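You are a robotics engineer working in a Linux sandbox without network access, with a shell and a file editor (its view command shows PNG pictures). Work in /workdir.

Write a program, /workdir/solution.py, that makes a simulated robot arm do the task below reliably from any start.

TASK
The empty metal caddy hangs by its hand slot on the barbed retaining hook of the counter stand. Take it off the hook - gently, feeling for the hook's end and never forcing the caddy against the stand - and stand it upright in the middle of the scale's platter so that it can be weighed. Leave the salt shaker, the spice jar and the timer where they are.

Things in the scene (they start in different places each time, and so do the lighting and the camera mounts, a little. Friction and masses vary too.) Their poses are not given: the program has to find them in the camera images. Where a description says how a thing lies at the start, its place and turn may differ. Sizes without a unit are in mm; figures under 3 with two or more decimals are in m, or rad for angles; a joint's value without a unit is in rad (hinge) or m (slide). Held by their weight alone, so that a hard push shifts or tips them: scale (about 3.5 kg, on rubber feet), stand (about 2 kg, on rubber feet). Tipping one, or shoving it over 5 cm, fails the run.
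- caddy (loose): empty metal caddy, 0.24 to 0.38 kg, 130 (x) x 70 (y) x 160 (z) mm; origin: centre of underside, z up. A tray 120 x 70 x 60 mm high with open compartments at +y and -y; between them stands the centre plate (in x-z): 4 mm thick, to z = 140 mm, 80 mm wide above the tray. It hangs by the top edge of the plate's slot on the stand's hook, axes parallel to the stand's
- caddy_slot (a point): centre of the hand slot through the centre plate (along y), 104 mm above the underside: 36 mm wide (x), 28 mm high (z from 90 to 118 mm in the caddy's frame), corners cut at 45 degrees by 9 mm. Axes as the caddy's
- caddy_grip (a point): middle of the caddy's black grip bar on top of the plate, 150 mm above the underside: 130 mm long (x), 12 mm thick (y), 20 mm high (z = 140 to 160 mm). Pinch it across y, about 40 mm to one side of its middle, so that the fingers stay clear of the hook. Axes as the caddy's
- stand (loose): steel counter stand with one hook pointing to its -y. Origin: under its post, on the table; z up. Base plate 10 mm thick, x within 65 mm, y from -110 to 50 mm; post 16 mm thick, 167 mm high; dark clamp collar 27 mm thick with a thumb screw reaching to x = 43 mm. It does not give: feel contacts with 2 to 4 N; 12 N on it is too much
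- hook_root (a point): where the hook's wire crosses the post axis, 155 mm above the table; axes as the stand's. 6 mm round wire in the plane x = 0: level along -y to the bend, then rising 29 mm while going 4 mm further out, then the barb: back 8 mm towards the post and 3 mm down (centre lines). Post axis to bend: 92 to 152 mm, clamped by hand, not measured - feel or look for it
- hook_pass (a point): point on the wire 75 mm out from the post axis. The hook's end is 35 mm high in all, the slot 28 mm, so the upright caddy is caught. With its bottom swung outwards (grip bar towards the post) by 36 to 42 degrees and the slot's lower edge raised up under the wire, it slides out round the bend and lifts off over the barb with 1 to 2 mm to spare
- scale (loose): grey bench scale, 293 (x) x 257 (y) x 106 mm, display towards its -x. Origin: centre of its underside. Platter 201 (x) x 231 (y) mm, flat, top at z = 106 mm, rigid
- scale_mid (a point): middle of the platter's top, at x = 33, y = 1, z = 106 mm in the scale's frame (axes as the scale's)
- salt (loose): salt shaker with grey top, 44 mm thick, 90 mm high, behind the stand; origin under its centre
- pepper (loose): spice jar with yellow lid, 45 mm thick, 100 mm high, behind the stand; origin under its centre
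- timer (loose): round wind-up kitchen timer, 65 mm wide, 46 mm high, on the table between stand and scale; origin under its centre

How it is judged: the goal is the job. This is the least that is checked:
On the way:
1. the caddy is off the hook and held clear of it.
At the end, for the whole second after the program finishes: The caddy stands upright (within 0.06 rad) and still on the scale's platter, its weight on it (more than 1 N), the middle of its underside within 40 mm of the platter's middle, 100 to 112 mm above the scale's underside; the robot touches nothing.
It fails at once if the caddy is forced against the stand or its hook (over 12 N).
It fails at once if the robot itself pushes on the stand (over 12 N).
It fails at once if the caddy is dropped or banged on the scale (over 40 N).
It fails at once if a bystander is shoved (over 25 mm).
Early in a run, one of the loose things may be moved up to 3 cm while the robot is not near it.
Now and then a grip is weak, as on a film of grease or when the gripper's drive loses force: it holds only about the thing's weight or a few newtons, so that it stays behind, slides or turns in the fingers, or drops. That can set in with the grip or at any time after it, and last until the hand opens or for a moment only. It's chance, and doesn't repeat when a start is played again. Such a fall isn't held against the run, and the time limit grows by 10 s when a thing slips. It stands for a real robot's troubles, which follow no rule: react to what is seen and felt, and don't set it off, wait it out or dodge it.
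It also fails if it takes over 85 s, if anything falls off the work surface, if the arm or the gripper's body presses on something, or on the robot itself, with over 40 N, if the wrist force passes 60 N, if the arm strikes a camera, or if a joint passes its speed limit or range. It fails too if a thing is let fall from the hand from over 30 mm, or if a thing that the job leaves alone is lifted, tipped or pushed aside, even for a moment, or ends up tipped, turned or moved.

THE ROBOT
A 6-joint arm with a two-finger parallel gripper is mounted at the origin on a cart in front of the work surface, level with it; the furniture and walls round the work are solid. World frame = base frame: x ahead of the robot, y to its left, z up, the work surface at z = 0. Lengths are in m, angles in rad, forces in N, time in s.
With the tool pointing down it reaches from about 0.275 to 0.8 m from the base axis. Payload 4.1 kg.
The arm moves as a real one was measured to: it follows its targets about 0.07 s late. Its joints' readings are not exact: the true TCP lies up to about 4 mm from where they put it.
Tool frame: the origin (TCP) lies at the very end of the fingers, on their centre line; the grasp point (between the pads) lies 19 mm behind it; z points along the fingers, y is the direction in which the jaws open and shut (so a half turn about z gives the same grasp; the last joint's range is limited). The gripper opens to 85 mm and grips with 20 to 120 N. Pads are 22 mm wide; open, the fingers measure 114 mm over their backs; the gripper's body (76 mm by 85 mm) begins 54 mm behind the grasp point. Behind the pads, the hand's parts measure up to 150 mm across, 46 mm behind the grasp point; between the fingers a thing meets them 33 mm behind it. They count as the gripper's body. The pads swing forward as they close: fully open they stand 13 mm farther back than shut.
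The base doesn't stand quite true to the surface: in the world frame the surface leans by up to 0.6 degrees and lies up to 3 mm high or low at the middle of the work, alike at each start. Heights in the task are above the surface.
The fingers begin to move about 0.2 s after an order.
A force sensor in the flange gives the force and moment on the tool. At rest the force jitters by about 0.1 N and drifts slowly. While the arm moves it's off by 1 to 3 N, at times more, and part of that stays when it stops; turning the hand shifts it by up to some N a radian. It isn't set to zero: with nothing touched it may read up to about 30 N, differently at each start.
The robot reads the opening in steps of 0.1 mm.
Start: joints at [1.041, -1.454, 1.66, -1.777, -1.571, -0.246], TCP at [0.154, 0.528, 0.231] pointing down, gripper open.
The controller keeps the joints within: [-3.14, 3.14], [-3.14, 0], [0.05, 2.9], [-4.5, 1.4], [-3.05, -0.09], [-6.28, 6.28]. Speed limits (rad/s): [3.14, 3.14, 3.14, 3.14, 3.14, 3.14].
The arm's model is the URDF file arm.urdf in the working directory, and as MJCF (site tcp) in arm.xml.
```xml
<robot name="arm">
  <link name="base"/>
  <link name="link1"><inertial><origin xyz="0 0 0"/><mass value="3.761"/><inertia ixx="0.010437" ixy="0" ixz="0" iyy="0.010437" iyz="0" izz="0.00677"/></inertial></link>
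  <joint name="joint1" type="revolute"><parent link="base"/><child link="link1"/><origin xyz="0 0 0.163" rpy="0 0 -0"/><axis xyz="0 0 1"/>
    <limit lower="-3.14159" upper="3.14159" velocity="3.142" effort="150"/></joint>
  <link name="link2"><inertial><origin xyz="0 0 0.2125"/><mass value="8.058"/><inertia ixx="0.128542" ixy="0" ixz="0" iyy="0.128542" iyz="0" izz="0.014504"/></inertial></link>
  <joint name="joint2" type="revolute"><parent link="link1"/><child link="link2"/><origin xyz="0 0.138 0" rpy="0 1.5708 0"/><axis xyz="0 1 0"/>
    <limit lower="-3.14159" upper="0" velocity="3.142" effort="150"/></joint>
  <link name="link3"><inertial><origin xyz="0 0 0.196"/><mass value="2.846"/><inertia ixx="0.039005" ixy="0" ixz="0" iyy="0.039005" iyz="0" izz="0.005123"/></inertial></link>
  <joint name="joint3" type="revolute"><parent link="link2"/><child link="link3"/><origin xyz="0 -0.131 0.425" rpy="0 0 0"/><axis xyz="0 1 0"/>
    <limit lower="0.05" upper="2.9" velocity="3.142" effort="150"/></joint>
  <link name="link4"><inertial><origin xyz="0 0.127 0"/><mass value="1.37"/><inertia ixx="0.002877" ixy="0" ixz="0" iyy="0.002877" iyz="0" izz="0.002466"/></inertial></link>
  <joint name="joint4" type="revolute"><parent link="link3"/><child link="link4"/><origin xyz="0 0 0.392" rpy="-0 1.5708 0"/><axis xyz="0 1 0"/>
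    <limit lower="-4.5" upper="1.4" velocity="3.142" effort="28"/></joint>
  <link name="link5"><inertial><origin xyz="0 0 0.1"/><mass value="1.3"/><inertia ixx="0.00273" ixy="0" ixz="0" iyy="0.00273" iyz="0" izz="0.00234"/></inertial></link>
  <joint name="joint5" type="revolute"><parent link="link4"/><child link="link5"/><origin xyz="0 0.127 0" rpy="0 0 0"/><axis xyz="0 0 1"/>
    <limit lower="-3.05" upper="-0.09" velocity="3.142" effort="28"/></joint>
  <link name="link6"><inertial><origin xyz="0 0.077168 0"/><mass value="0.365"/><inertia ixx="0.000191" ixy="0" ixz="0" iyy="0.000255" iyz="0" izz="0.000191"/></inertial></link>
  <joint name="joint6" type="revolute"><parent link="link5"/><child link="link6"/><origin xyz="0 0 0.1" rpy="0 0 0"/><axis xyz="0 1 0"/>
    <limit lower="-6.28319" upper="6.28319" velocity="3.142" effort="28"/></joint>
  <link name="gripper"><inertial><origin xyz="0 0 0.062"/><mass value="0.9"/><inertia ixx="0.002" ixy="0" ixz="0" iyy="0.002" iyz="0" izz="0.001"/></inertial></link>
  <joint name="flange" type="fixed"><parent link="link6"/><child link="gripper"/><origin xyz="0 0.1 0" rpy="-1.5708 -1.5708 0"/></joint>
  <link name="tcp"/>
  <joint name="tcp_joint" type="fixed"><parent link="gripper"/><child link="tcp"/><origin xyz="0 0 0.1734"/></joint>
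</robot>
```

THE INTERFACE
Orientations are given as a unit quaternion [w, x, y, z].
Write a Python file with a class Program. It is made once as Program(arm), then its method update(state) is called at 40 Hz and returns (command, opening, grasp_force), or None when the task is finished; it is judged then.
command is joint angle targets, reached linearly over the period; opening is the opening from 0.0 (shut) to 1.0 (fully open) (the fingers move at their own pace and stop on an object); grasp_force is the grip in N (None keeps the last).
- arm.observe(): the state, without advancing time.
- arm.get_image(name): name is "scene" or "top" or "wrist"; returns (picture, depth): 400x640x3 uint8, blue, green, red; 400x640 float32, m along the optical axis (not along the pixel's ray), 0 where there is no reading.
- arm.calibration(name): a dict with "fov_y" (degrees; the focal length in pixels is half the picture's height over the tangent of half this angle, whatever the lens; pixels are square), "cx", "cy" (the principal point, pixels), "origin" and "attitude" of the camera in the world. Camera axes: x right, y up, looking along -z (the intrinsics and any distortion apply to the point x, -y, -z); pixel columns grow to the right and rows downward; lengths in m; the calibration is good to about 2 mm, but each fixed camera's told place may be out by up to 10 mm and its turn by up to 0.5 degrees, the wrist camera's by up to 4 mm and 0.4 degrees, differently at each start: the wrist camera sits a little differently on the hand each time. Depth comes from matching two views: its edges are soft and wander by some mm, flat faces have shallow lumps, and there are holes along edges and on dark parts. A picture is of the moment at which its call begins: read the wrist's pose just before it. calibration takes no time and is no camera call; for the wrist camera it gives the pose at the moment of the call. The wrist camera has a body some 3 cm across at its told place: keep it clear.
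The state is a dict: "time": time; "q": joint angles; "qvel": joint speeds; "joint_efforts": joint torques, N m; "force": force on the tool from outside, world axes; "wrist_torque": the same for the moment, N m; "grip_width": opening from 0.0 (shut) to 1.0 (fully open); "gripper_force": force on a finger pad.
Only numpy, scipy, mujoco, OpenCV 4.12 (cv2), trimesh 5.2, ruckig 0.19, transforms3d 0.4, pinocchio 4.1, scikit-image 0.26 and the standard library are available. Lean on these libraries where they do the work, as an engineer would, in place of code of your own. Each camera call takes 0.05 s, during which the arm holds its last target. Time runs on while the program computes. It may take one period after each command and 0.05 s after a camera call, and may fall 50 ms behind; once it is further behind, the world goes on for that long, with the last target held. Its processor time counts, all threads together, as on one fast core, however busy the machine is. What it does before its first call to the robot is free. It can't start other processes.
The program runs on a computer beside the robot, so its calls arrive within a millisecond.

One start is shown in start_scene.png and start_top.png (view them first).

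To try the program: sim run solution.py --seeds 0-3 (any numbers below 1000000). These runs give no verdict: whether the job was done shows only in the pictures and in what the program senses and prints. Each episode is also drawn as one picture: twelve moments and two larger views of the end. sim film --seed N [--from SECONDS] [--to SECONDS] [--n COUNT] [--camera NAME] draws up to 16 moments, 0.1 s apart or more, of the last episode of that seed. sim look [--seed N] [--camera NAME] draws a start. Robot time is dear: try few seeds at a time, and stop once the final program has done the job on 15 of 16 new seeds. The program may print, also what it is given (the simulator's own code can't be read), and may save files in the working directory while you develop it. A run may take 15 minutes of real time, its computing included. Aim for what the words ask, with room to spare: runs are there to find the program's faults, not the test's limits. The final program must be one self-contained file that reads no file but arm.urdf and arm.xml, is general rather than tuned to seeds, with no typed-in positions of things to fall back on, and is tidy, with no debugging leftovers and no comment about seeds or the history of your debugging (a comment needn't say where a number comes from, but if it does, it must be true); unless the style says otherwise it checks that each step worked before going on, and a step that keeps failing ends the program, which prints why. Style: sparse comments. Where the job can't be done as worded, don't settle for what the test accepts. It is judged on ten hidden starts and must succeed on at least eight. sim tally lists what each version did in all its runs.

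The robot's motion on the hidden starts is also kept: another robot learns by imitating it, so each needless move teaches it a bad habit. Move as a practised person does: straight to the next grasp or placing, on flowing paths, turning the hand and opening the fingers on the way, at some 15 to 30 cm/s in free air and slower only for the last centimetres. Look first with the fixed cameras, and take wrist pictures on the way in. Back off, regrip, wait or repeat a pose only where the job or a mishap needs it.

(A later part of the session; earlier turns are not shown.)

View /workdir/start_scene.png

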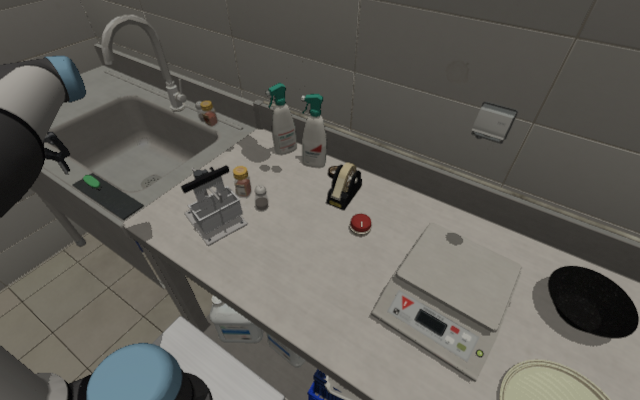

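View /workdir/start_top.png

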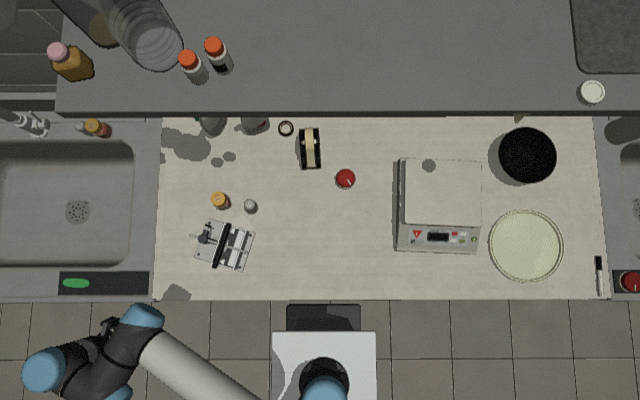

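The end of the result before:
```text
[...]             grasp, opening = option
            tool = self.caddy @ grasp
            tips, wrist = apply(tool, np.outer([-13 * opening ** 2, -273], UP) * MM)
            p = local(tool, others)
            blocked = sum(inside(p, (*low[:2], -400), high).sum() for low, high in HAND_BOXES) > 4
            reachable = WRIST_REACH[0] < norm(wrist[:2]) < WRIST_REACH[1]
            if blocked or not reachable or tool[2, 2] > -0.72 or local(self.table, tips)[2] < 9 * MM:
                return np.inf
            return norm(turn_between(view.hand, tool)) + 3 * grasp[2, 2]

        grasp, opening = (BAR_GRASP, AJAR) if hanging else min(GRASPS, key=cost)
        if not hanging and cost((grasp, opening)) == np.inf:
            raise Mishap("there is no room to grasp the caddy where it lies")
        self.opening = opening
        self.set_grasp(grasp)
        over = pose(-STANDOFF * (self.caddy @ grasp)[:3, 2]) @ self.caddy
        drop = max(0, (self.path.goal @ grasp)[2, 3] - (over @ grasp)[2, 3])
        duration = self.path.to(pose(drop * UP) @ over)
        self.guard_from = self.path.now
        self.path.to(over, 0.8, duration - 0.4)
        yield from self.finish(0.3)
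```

```bash
cd /workdir && sed -n 1000,1020p solution.py; cat topple.py; cat devtail.py; nproc
```

```bash
cd /workdir && (python3 mock.py plain 0 8 | cut -c1-300 | paste - -) ; (python3 mock.py slip 0 60 -0.3 7.2 | cut -c1-300 | paste - -)
```

```text
        yield from self.finish(0.3)

    def raise_clear(self):
        """Lift a caddy that is off the hook to carrying height, first out from under the wire."""
        corners = apply(self.path.goal, CADDY_CORNERS)
        x, y, z = local(self.hook, corners).T
        if x.min() < 0.02 and x.max() > -0.02 and y.max() > -0.025 and z.min() < 0.035:
            self.path.add(np.clip(-z.max() - 0.012, 0, 0.06) * UP, 0.7)
            self.path.add(-(y.max() + 0.025) * self.hook[:3, 1], 1.0, 0.5 if z.max() < 0 else 0)
        rise = self.platter[2, 3] + CRUISE - lowest(self.path.goal)
        if self.was_lying:
            rise = self.platter[2, 3] + CRUISE + SLOT_HEIGHT - self.path.goal[2, 3]
        if rise > 0.01:
            self.path.add(rise * UP, 0.5 + rise / PACE, max(0, self.path.left - 0.3))
        if self.was_lying:
            plumb = levelled(self.path.goal @ self.grasp, -UP) @ inv(self.grasp)
            self.path.to(pose(self.path.goal[:3, 3], plumb[:3, :3]), 0.8, max(0, self.path.left - 0.6))
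        self.watch(0.5)
        yield from self.finish(0.4)


_Q = Program
class Program(_Q):
    toppled = False
    def carry(s):
        if s.toppled:
            yield from super().carry(); return
        s.toppled = True; s.watching = False; s.guard_from = np.inf
        kind = int(abs(s.log[0]['force'][0]) * 1000) % 2 if MODE is None else MODE
        R = posed(yaw=0.2, tilt=-0.85) if kind == 0 else posed(yaw=-0.9, roll=1.0)
        T = pose([0.43, -0.02, 0.0045 - lowest(R)], R[:3, :3])
        s.path.to(pose([0, 0, 0.1]) @ T, 2.0); yield from s.finish(); s.path.to(T, 1.5); yield from s.finish()
        yield from s.release(); yield from s.wait(1.0)
        raise Mishap('dev: toppled')


import pickle as _pk, os as _os, time as _tm
np.set_printoptions(precision=2, suppress=True, linewidth=170)
_SC = np.array([1000] * 3 + [57.3] * 3)
def to_coords(T): return np.r_[T[:3, 3], Rotation.from_matrix(T[:3, :3]).as_euler('ZXY')]
class _Arm:
    def __init__(s, arm): s.a = arm; s.pics = []
    def observe(s): return s.a.observe()
    def calibration(s, n): return s.a.calibration(n)
    def get_image(s, n):
        st = s.a.observe(); c = s.a.calibration(n); im, dp = s.a.get_image(n); s.pics.append((n, im, dp, c, st)); return im, dp
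_P = Program
class Program(_P):
    def __init__(s, arm):
        super().__init__(_Arm(arm)); s.log = []; s.tag = None; s.last = {}; s.hooks = []
    def update(s, st):
        t0 = _tm.process_time(); r = super().update(st); cpu = _tm.process_time() - t0
        g, names = s.steps, []
        while g is not None and hasattr(g, 'gi_code'): names.append(g.gi_code.co_name); g = g.gi_yieldfrom
        names = [n for n in names[1:] if n not in ('wait', 'finish', 'wrist_view', 'attempt', 'tick', 'unhook')]
        tag = names[0] if names else ''
        if len(names) > 1 and names[-1] == 'check_grasp' and getattr(s, '_pc', 0) < st['time'] - .1: s._pc = st['time']; s.checks = getattr(s, 'checks', []) + [round(st['time'], 1)]
        if tag != s.tag and _VERB: print('%.2f %s' % (st['time'], tag))
        s.tag = tag
        for k in ('grasp', 'hook', 'platter', 'caddy'):
            v = getattr(s, k)
            if v is not None and v is not s.last.get(k):
                s.last[k] = v
                if k == 'hook': s.hooks.append(v)
                if _VERB: print('    %.2f %s' % (st['time'], k), to_coords(BAR_GRASP @ inv(v) if k == 'grasp' else v) * _SC)
        s.log.append(dict(st, tag=tag, cmd=None if r is None else r[0], x=s.path.here, grasp=s.grasp, hook=s.hook, cpu=cpu, shift=s.camera_shift, platter=s.platter, dbg=getattr(s, 'dbg', None)))
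        if r is None or len(s.log) % 4000 == 0:
            s.dump()
        return r
    def dump(s):
        f = '/workdir/data/r%d_%d.pkl' % (_os.getpid(), int(abs(s.log[0]['force'][0]) * 1000))
        _pk.dump((s.log, s.arm.pics), open(f, 'wb')); print(f, 'checks', getattr(s, 'checks', None), 'swing', s.swing, 'end', to_coords(inv(s.platter) @ s.caddy) * _SC, 'hooks', np.array([to_coords(inv(s.hook) @ h)[:3] * 1000 for h in s.hooks]).ravel(), 'shift', s.camera_shift * 1000, 'cpu', np.sort([l['cpu'] for l in s.log])[-8:] * 1000)
_VERB = False
4
```

```text
OK   0 None t=12.7 off=2 qv=1.4 up=[-0.  0.  1.] {}	      
OK   1 None t=12.6 off=2 qv=1.5 up=[0. 0. 1.] {}	      
OK   2 None t=13.0 off=4 qv=1.2 up=[0. 0. 1.] {}	      
OK   3 None t=12.6 off=2 qv=1.4 up=[0. 0. 1.] {}	      
OK   4 None t=12.8 off=1 qv=1.4 up=[0. 0. 1.] {}	      
OK   5 None t=13.2 off=2 qv=1.1 up=[-0.  0.  1.] {}	      
OK   6 None t=12.6 off=2 qv=1.4 up=[-0.  0.  1.] {}	      
OK   7 None t=13.3 off=2 qv=1.2 up=[-0.  0.  1.] {}	      
OK   0 ('drive', 0.99, 0.38, 1.7) t=20.9 off=1 qv=1.4 up=[0. 0. 1.] {}	      4.9 s: the grip gave way
OK   1 ('grease', 4.23, 0.28, 1.04) t=15.7 off=2 qv=1.5 up=[-0.  0.  1.] {}	      9.8 s: the caddy slipped
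OK   2 ('drive', -0.18, 0.16, 1.83) t=13.0 off=4 qv=1.2 up=[0. 0. 1.] {}	      
OK   3 ('drive', 2.38, 99, 1.27) t=23.1 off=1 qv=1.4 up=[0. 0. 1.] {}	      6.1 s: the grip gave way
OK   4 ('grease', 1.63, 99, 1.59) t=24.2 off=1 qv=1.4 up=[-0.  0.  1.] {}	      5.6 s: the caddy slipped
OK   5 ('drive', 0.68, 99, 1.26) t=22.1 off=2 qv=1.7 up=[-0.  0.  1.] {}	      4.6 s: the grip gave way
OK   6 ('grease', 6.68, 99, 1.57) t=12.5 off=2 qv=1.4 up=[0. 0. 1.] {}	      
OK   7 ('drive', 4.21, 99, 1.09) t=31.1 off=1 qv=1.4 up=[-0.  0.  1.] {'caddy-stand': (12.0, 22.8)}	      7.9 s: the grip gave way | 12.7 s: the caddy is not where it was | 15.1 s: the caddy is not where it was | 17.6 s: the caddy is not where it was | 20.0 s: the caddy is not where it was
FAIL 8 ('grease', 5.82, 99, 1.04) t=20.2 off=327 qv=1.4 up=[ 0.  -1.  -0.3] {'caddy-table': (19.2, 12.4)}	      9.7 s: the caddy slipped | 11.8 s: the grip gave way | 14.0 s: there is no room to grasp the caddy where it lies | 15.9 s: there is no room to grasp the caddy where it lies | 17.0 s: there is no room to grasp the caddy where it lies | 18.2 s: there is no room to grasp the caddy where it lies |
OK   9 ('grease', 5.8, 99, 1.98) t=16.5 off=0 qv=1.2 up=[-0.  0.  1.] {}	      10.3 s: the caddy slipped
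OK   10 ('drive', 2.15, 99, 1.14) t=23.1 off=2 qv=1.3 up=[0. 0. 1.] {}	      5.7 s: the grip gave way
OK   11 ('drive', 3.72, 99, 1.98) t=26.2 off=1 qv=1.3 up=[0. 0. 1.] {'caddy-stand': (11.6, 9.4)}	      7.4 s: the grip gave way
OK   12 ('grease', 3.92, 99, 0.9) t=21.0 off=1 qv=1.5 up=[0. 0. 1.] {'caddy-table': (14.7, 10.7)}	      7.9 s: the caddy slipped | 10.5 s: the grip gave way
OK   13 ('drive', 5.55, 99, 1.83) t=15.9 off=0 qv=1.2 up=[0. 0. 1.] {}	      9.9 s: the caddy slipped
OK   14 ('grease', 0.29, 0.36, 1.34) t=20.1 off=1 qv=1.4 up=[0. 0. 1.] {}	      4.6 s: the caddy slipped
OK   15 ('drive', 4.09, 99, 1.99) t=21.0 off=2 qv=1.5 up=[-0.  0.  1.] {}	      7.8 s: the grip gave way
OK   16 ('drive', 4.25, 99, 0.91) t=26.1 off=2 qv=1.4 up=[0. 0. 1.] {'caddy-stand': (9.2, 8.3), 'caddy-table': (11.8, 11.0), 'caddy-timer': (2.5, 11.1)}	      8.7 s: the caddy slipped | 11.3 s: the grip gave way
OK   17 ('drive', 3.02, 99, 1.5) t=24.2 off=1 qv=1.4 up=[-0.  0.  1.] {}	      7.2 s: the grip gave way
OK   18 ('drive', 5.86, 0.49, 1.52) t=15.7 off=1 qv=1.4 up=[0. 0. 1.] {}	      9.8 s: the caddy slipped
OK   19 ('drive', 3.11, 0.45, 1.78) t=23.9 off=2 qv=1.4 up=[-0.  0.  1.] {'caddy-stand': (8.3, 7.1)}	      6.6 s: the grip gave way
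OK   20 ('grease', 2.67, 99, 1.79) t=27.4 off=2 qv=1.6 up=[0. 0. 1.] {}	      7.6 s: the caddy slipped
OK   21 ('drive', 1.83, 0.11, 1.65) t=15.5 off=2 qv=1.2 up=[0. 0. 1.] {}	      5.8 s: the grip gave way
OK   22 ('grease', 0.31, 99, 0.94) t=20.9 off=2 qv=1.4 up=[0. 0. 1.] {}	      4.3 s: the caddy slipped
OK   23 ('drive', 6.59, 99, 1.58) t=17.2 off=14 qv=1.2 up=[0. 0. 1.] {}	      10.9 s: the caddy slipped
OK   24 ('grease', 6.49, 99, 1.7) t=13.8 off=14 qv=1.4 up=[0. 0. 1.] {}	      
OK   25 ('drive', 1.64, 99, 1.86) t=21.9 off=3 qv=1.8 up=[0. 0. 1.] {}	      5.5 s: the grip gave way
OK   26 ('drive', 4.42, 0.15, 1.11) t=16.9 off=1 qv=1.5 up=[-0.  0.  1.] {'caddy-stand': (99.0, 8.6)}	      8.5 s: something is in the way | 9.3 s: something is in the way | 10.9 s: the caddy slipped
OK   27 ('drive', 4.16, 99, 0.84) t=21.0 off=2 qv=1.6 up=[0. 0. 1.] {'caddy-stand': (8.9, 8.3)}	      8.1 s: the grip gave way
OK   28 ('drive', 3.92, 99, 0.81) t=27.7 off=1 qv=1.7 up=[0. 0. 1.] {}	      7.8 s: the grip gave way
OK   29 ('drive', 2.6, 0.36, 1.02) t=23.4 off=1 qv=1.6 up=[0. 0. 1.] {'caddy-stand': (11.5, 6.6)}	      6.2 s: the grip gave way
OK   30 ('drive', 5.87, 0.1, 1.02) t=14.3 off=3 qv=1.5 up=[-0.  0.  1.] {}	      
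OK   31 ('grease', -0.11, 99, 1.49) t=22.2 off=1 qv=1.7 up=[0. 0. 1.] {}	      4.8 s: the caddy slipped
OK   32 ('drive', 6.83, 0.36, 1.61) t=13.7 off=4 qv=1.5 up=[0. 0. 1.] {}	      
OK   33 ('grease', 1.46, 0.5, 1.66) t=23.0 off=1 qv=1.2 up=[-0.  0.  1.] {}	      5.8 s: the caddy slipped
OK   34 ('drive', 6.25, 0.47, 1.55) t=16.2 off=2 qv=1.6 up=[0. 0. 1.] {'caddy-scale': (30.0, 10.4)}	      10.3 s: the caddy slipped
OK   35 ('drive', 0.91, 0.11, 1.9) t=15.2 off=4 qv=1.2 up=[-0.  0.  1.] {}	      4.7 s: the grip gave way
OK   36 ('grease', 2.55, 99, 1.93) t=15.7 off=6 qv=1.3 up=[-0.  0.  1.] {}	      9.8 s: the caddy slipped
FAIL 37 ('grease', 5.71, 99, 0.85) t=58.1 off=169 qv=1.5 up=[ 0.   0.6 -0.8] {'caddy-table': (9.6, 10.2)}	      9.8 s: the caddy slipped | 17.5 s: the caddy is nowhere to be seen | 25.5 s: the caddy is nowhere to be seen | 33.4 s: the caddy is nowhere to be seen | 41.4 s: the caddy is nowhere to be seen | 49.4 s: the caddy is nowhere to be seen | 57.3 s: the caddy is nowhere to be seen | Giving up: the 
OK   38 ('grease', 2.02, 99, 1.35) t=30.1 off=2 qv=1.4 up=[0. 0. 1.] {}	      6.2 s: the caddy touched before the hook's end | 14.7 s: the caddy slipped
OK   39 ('grease', 0.44, 99, 1.26) t=20.3 off=4 qv=1.4 up=[0. 0. 1.] {}	      4.3 s: the caddy slipped
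OK   40 ('drive', 3.3, 0.31, 1.71) t=24.6 off=4 qv=1.2 up=[0. 0. 1.] {'caddy-stand': (11.3, 7.5)}	      7.2 s: the grip gave way
OK   41 ('grease', 5.56, 0.38, 1.62) t=16.0 off=2 qv=1.3 up=[-0.  0.  1.] {}	      9.9 s: the caddy slipped
OK   42 ('drive', 2.71, 0.45, 1.33) t=23.6 off=2 qv=1.3 up=[0. 0. 1.] {}	      6.3 s: the grip gave way
OK   43 ('drive', 2.49, 99, 1.7) t=24.4 off=1 qv=1.6 up=[-0.  0.  1.] {}	      6.5 s: the grip gave way
OK   44 ('drive', 0.47, 99, 1.84) t=21.1 off=2 qv=1.5 up=[0. 0. 1.] {}	      4.2 s: the grip gave way
OK   45 ('grease', 6.14, 99, 1.91) t=16.4 off=2 qv=1.2 up=[0. 0. 1.] {}	      10.3 s: the caddy slipped
OK   46 ('drive', 1.97, 0.38, 1.47) t=22.8 off=2 qv=1.5 up=[0. 0. 1.] {'caddy-timer': (8.5, 6.3)}	      6.2 s: the grip gave way
OK   47 ('grease', 5.8, 99, 1.36) t=16.1 off=7 qv=1.1 up=[0. 0. 1.] {}	      10.1 s: the caddy slipped
OK   48 ('grease', 2.89, 0.22, 1.49) t=12.5 off=2 qv=1.3 up=[0. 0. 1.] {}	      
OK   49 ('drive', 0.59, 0.48, 1.06) t=19.6 off=2 qv=1.6 up=[-0.  0.  1.] {}	      4.2 s: the grip gave way
OK   50 ('drive', 3.8, 99, 1.68) t=27.6 off=1 qv=1.1 up=[0. 0. 1.] {'caddy-stand': (11.7, 9.8)}	      7.6 s: the grip gave way
OK   51 ('grease', 1.93, 99, 0.9) t=24.4 off=3 qv=1.5 up=[-0.  0.  1.] {}	      6.1 s: the caddy slipped
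OK   52 ('grease', 1.19, 0.16, 1.03) t=22.0 off=1 qv=1.2 up=[-0.  0.  1.] {'caddy-stand': (9.2, 5.4)}	      5.2 s: something is in the way
OK   53 ('drive', 3.31, 99, 1.92) t=25.3 off=2 qv=1.7 up=[0. 0. 1.] {'caddy-stand': (8.3, 7.7)}	      6.7 s: the grip gave way | 8.3 s: something is in the way
OK   54 ('grease', 2.0, 0.43, 0.97) t=15.5 off=3 qv=1.6 up=[0. 0. 1.] {}	      6.0 s: the caddy touched before the hook's end
OK   55 ('grease', 5.74, 99, 1.68) t=16.0 off=3 qv=1.2 up=[-0.  0.  1.] {}	      10.0 s: the caddy slipped
OK   56 ('grease', 0.38, 0.33, 1.28) t=19.8 off=3 qv=1.6 up=[-0.  0.  1.] {}	      4.1 s: the caddy slipped
OK   57 ('drive', 0.62, 0.27, 1.5) t=20.5 off=1 qv=1.3 up=[0. 0. 1.] {}	      4.6 s: the grip gave way
OK   58 ('drive', 3.37, 99, 1.01) t=25.8 off=2 qv=1.4 up=[-0.  0.  1.] {'caddy-stand': (13.9, 10.9)}	      6.9 s: the grip gave way
OK   59 ('drive', 0.89, 99, 1.75) t=24.4 off=3 qv=1.3 up=[-0.  0.  1.] {}	      4.6 s: the grip gave way | 6.6 s: something is in the way
```

```bash
cd /workdir && (cat solution.py devtail.py topple.py; echo "MODE=0; _VERB=True") > devA.py && (cat solution.py devtail.py topple.py; echo "MODE=1; _VERB=True") > devB.py && sim run devA.py --seeds 3 2>&1 | cut -c1-260 | grep -v '^    ' ; sim run devB.py --seeds 2 2>&1 | cut -c1-260 | grep -v '^    '
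```

```text
seed 3: ran (31.96 s, 0.21 s of it while the program computed)
  peaks (forces smoothed over 0.04 s; joint_speed as a share of its limit): {'wrist_N': 23.23, 'joint_speed': 0.59}
  printed:
seed 3 drawn, picture: /workdir/pics/film_25_3.png
1 run
seed 2: ran (34.8 s, 0.95 s of it while the program computed)
  peaks (forces smoothed over 0.04 s; joint_speed as a share of its limit): {'wrist_N': 5.53, 'joint_speed': 0.58}
  printed:
seed 2 drawn, picture: /workdir/pics/film_26_2.png
1 run
```

View /workdir/pics/film_25_3.png

View /workdir/pics/film_26_2.png

```bash
cd /workdir && ls -t data | head -4; cat pl.py; sim --help | head -30
```

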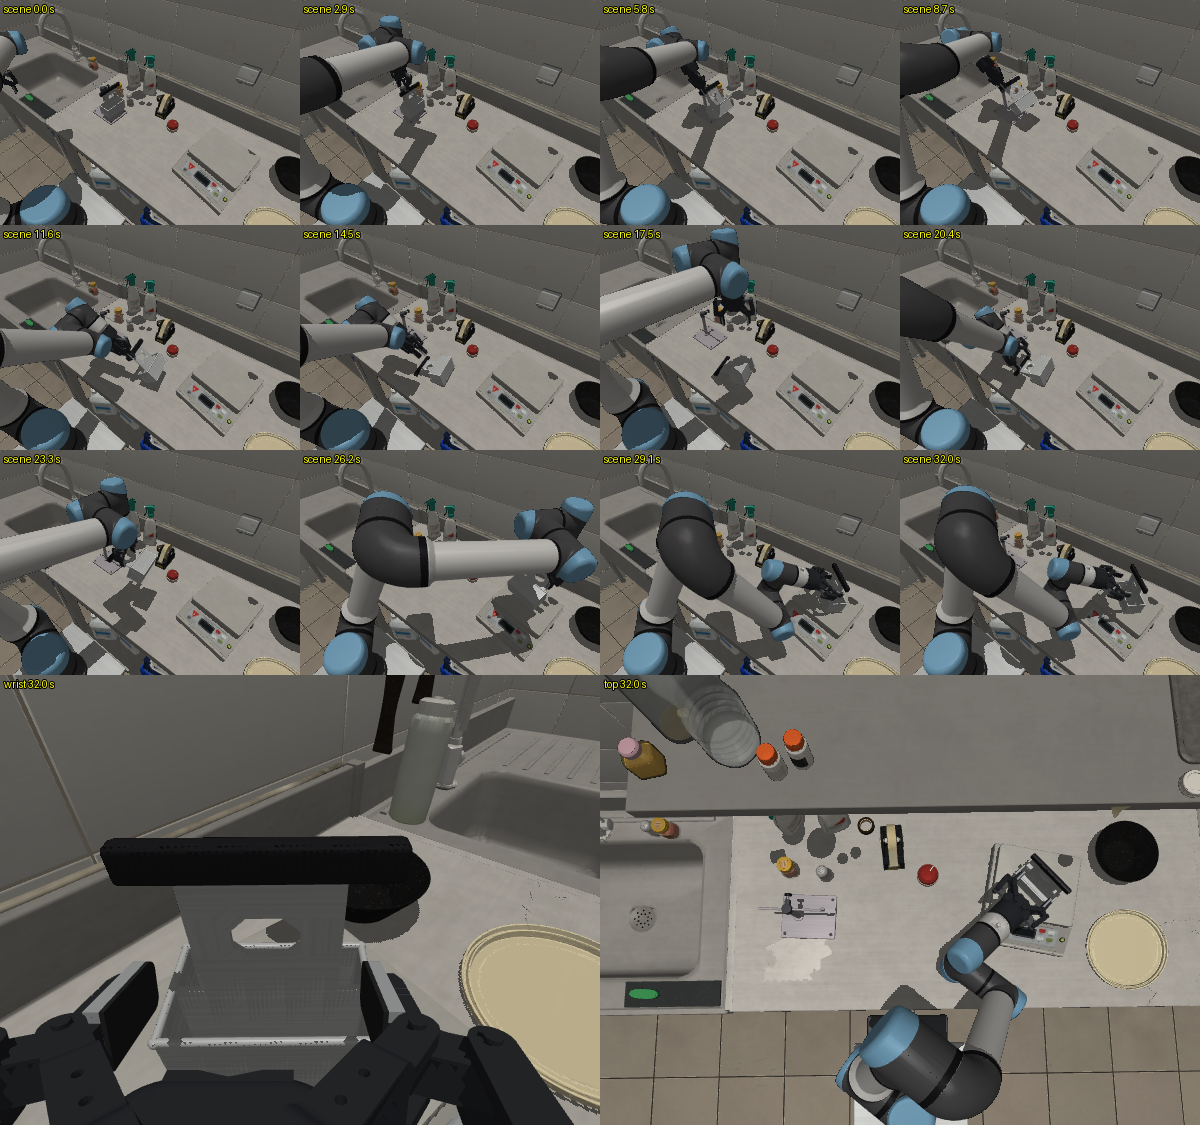

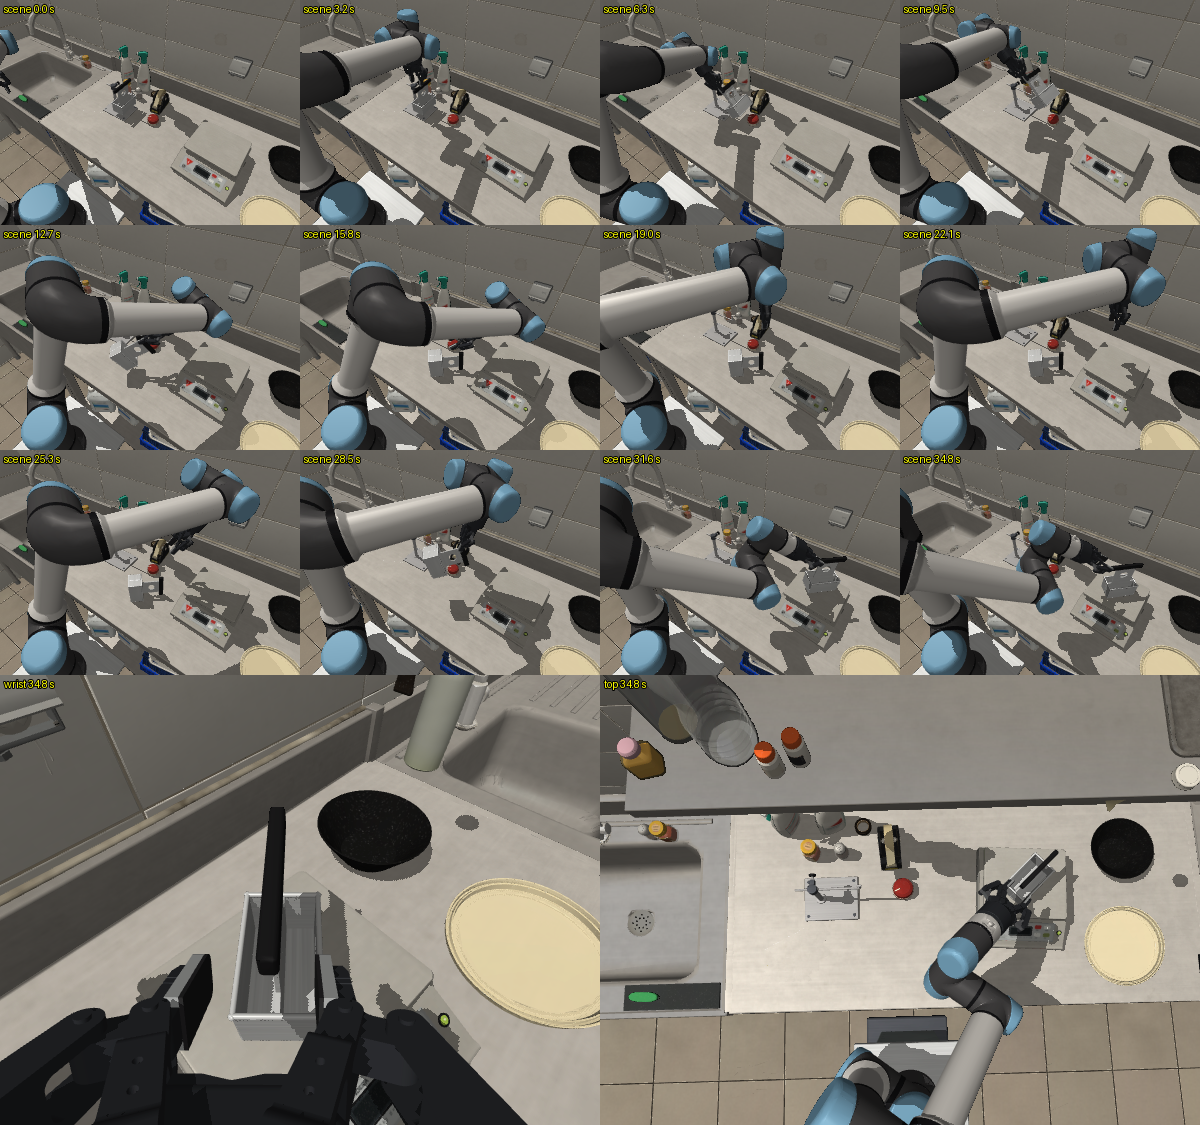

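```text
r2548_597.pkl
r2522_7045.pkl
r2296_7045.pkl
r2024_17847.pkl
from ut import *
import v1 as S, sys
from cs2 import clr
O=[]
for f in sys.argv[1:]:
    log,pics=pickle.load(open(f,'rb')); t=np.array([l['time'] for l in log])
    H=[S.pose(*fk(l['q'])) for l in log]; i0=[l['tag'] for l in log].index('pinch')
    F=np.array([l['force']-log[i0]['force'] for l in log]); M=np.array([l['wrist_torque']-log[i0]['wrist_torque'] for l in log])
    K=log[-1]['hook']; Rt=[h[:3,:3]@np.diag([1,-1,-1]) for h in H]
    X=np.array([S.to_coords(np.linalg.inv(K)@h@np.linalg.inv(l['grasp'])) for h,l in zip(H,log)])
    c=[min(12,clr(-x[1]*1000,x[2]*1000,-np.degrees(x[4]))) if abs(x[0])<.012 else 12 for x in X]
    v=np.r_[0,np.linalg.norm(np.diff([h[:3,3] for h in H],axis=0),axis=1)/np.diff(t)]
    mk=[(t[i],log[i]['tag']) for i in range(1,len(log)) if log[i]['tag']!=log[i-1]['tag']]
    O.append(plot(t,[('F',F@K[:3,:3]),('M tool',[m@R for m,R in zip(M,Rt)]),('clear, x',np.c_[c,np.clip(X[:,0]*1000,-3,12)]),('speed, grip',np.c_[v,[l['gripper_force']/300 for l in log],[l['grip_width']*.3 for l in log]])],H=210,marks=mk))
cv2.imwrite('pics/a.png',np.vstack(O))
usage: sim [-h] {run,look,film,tally} ...

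positional arguments:
  {run,look,film,tally}

options:
  -h, --help            show this help message and exit
```

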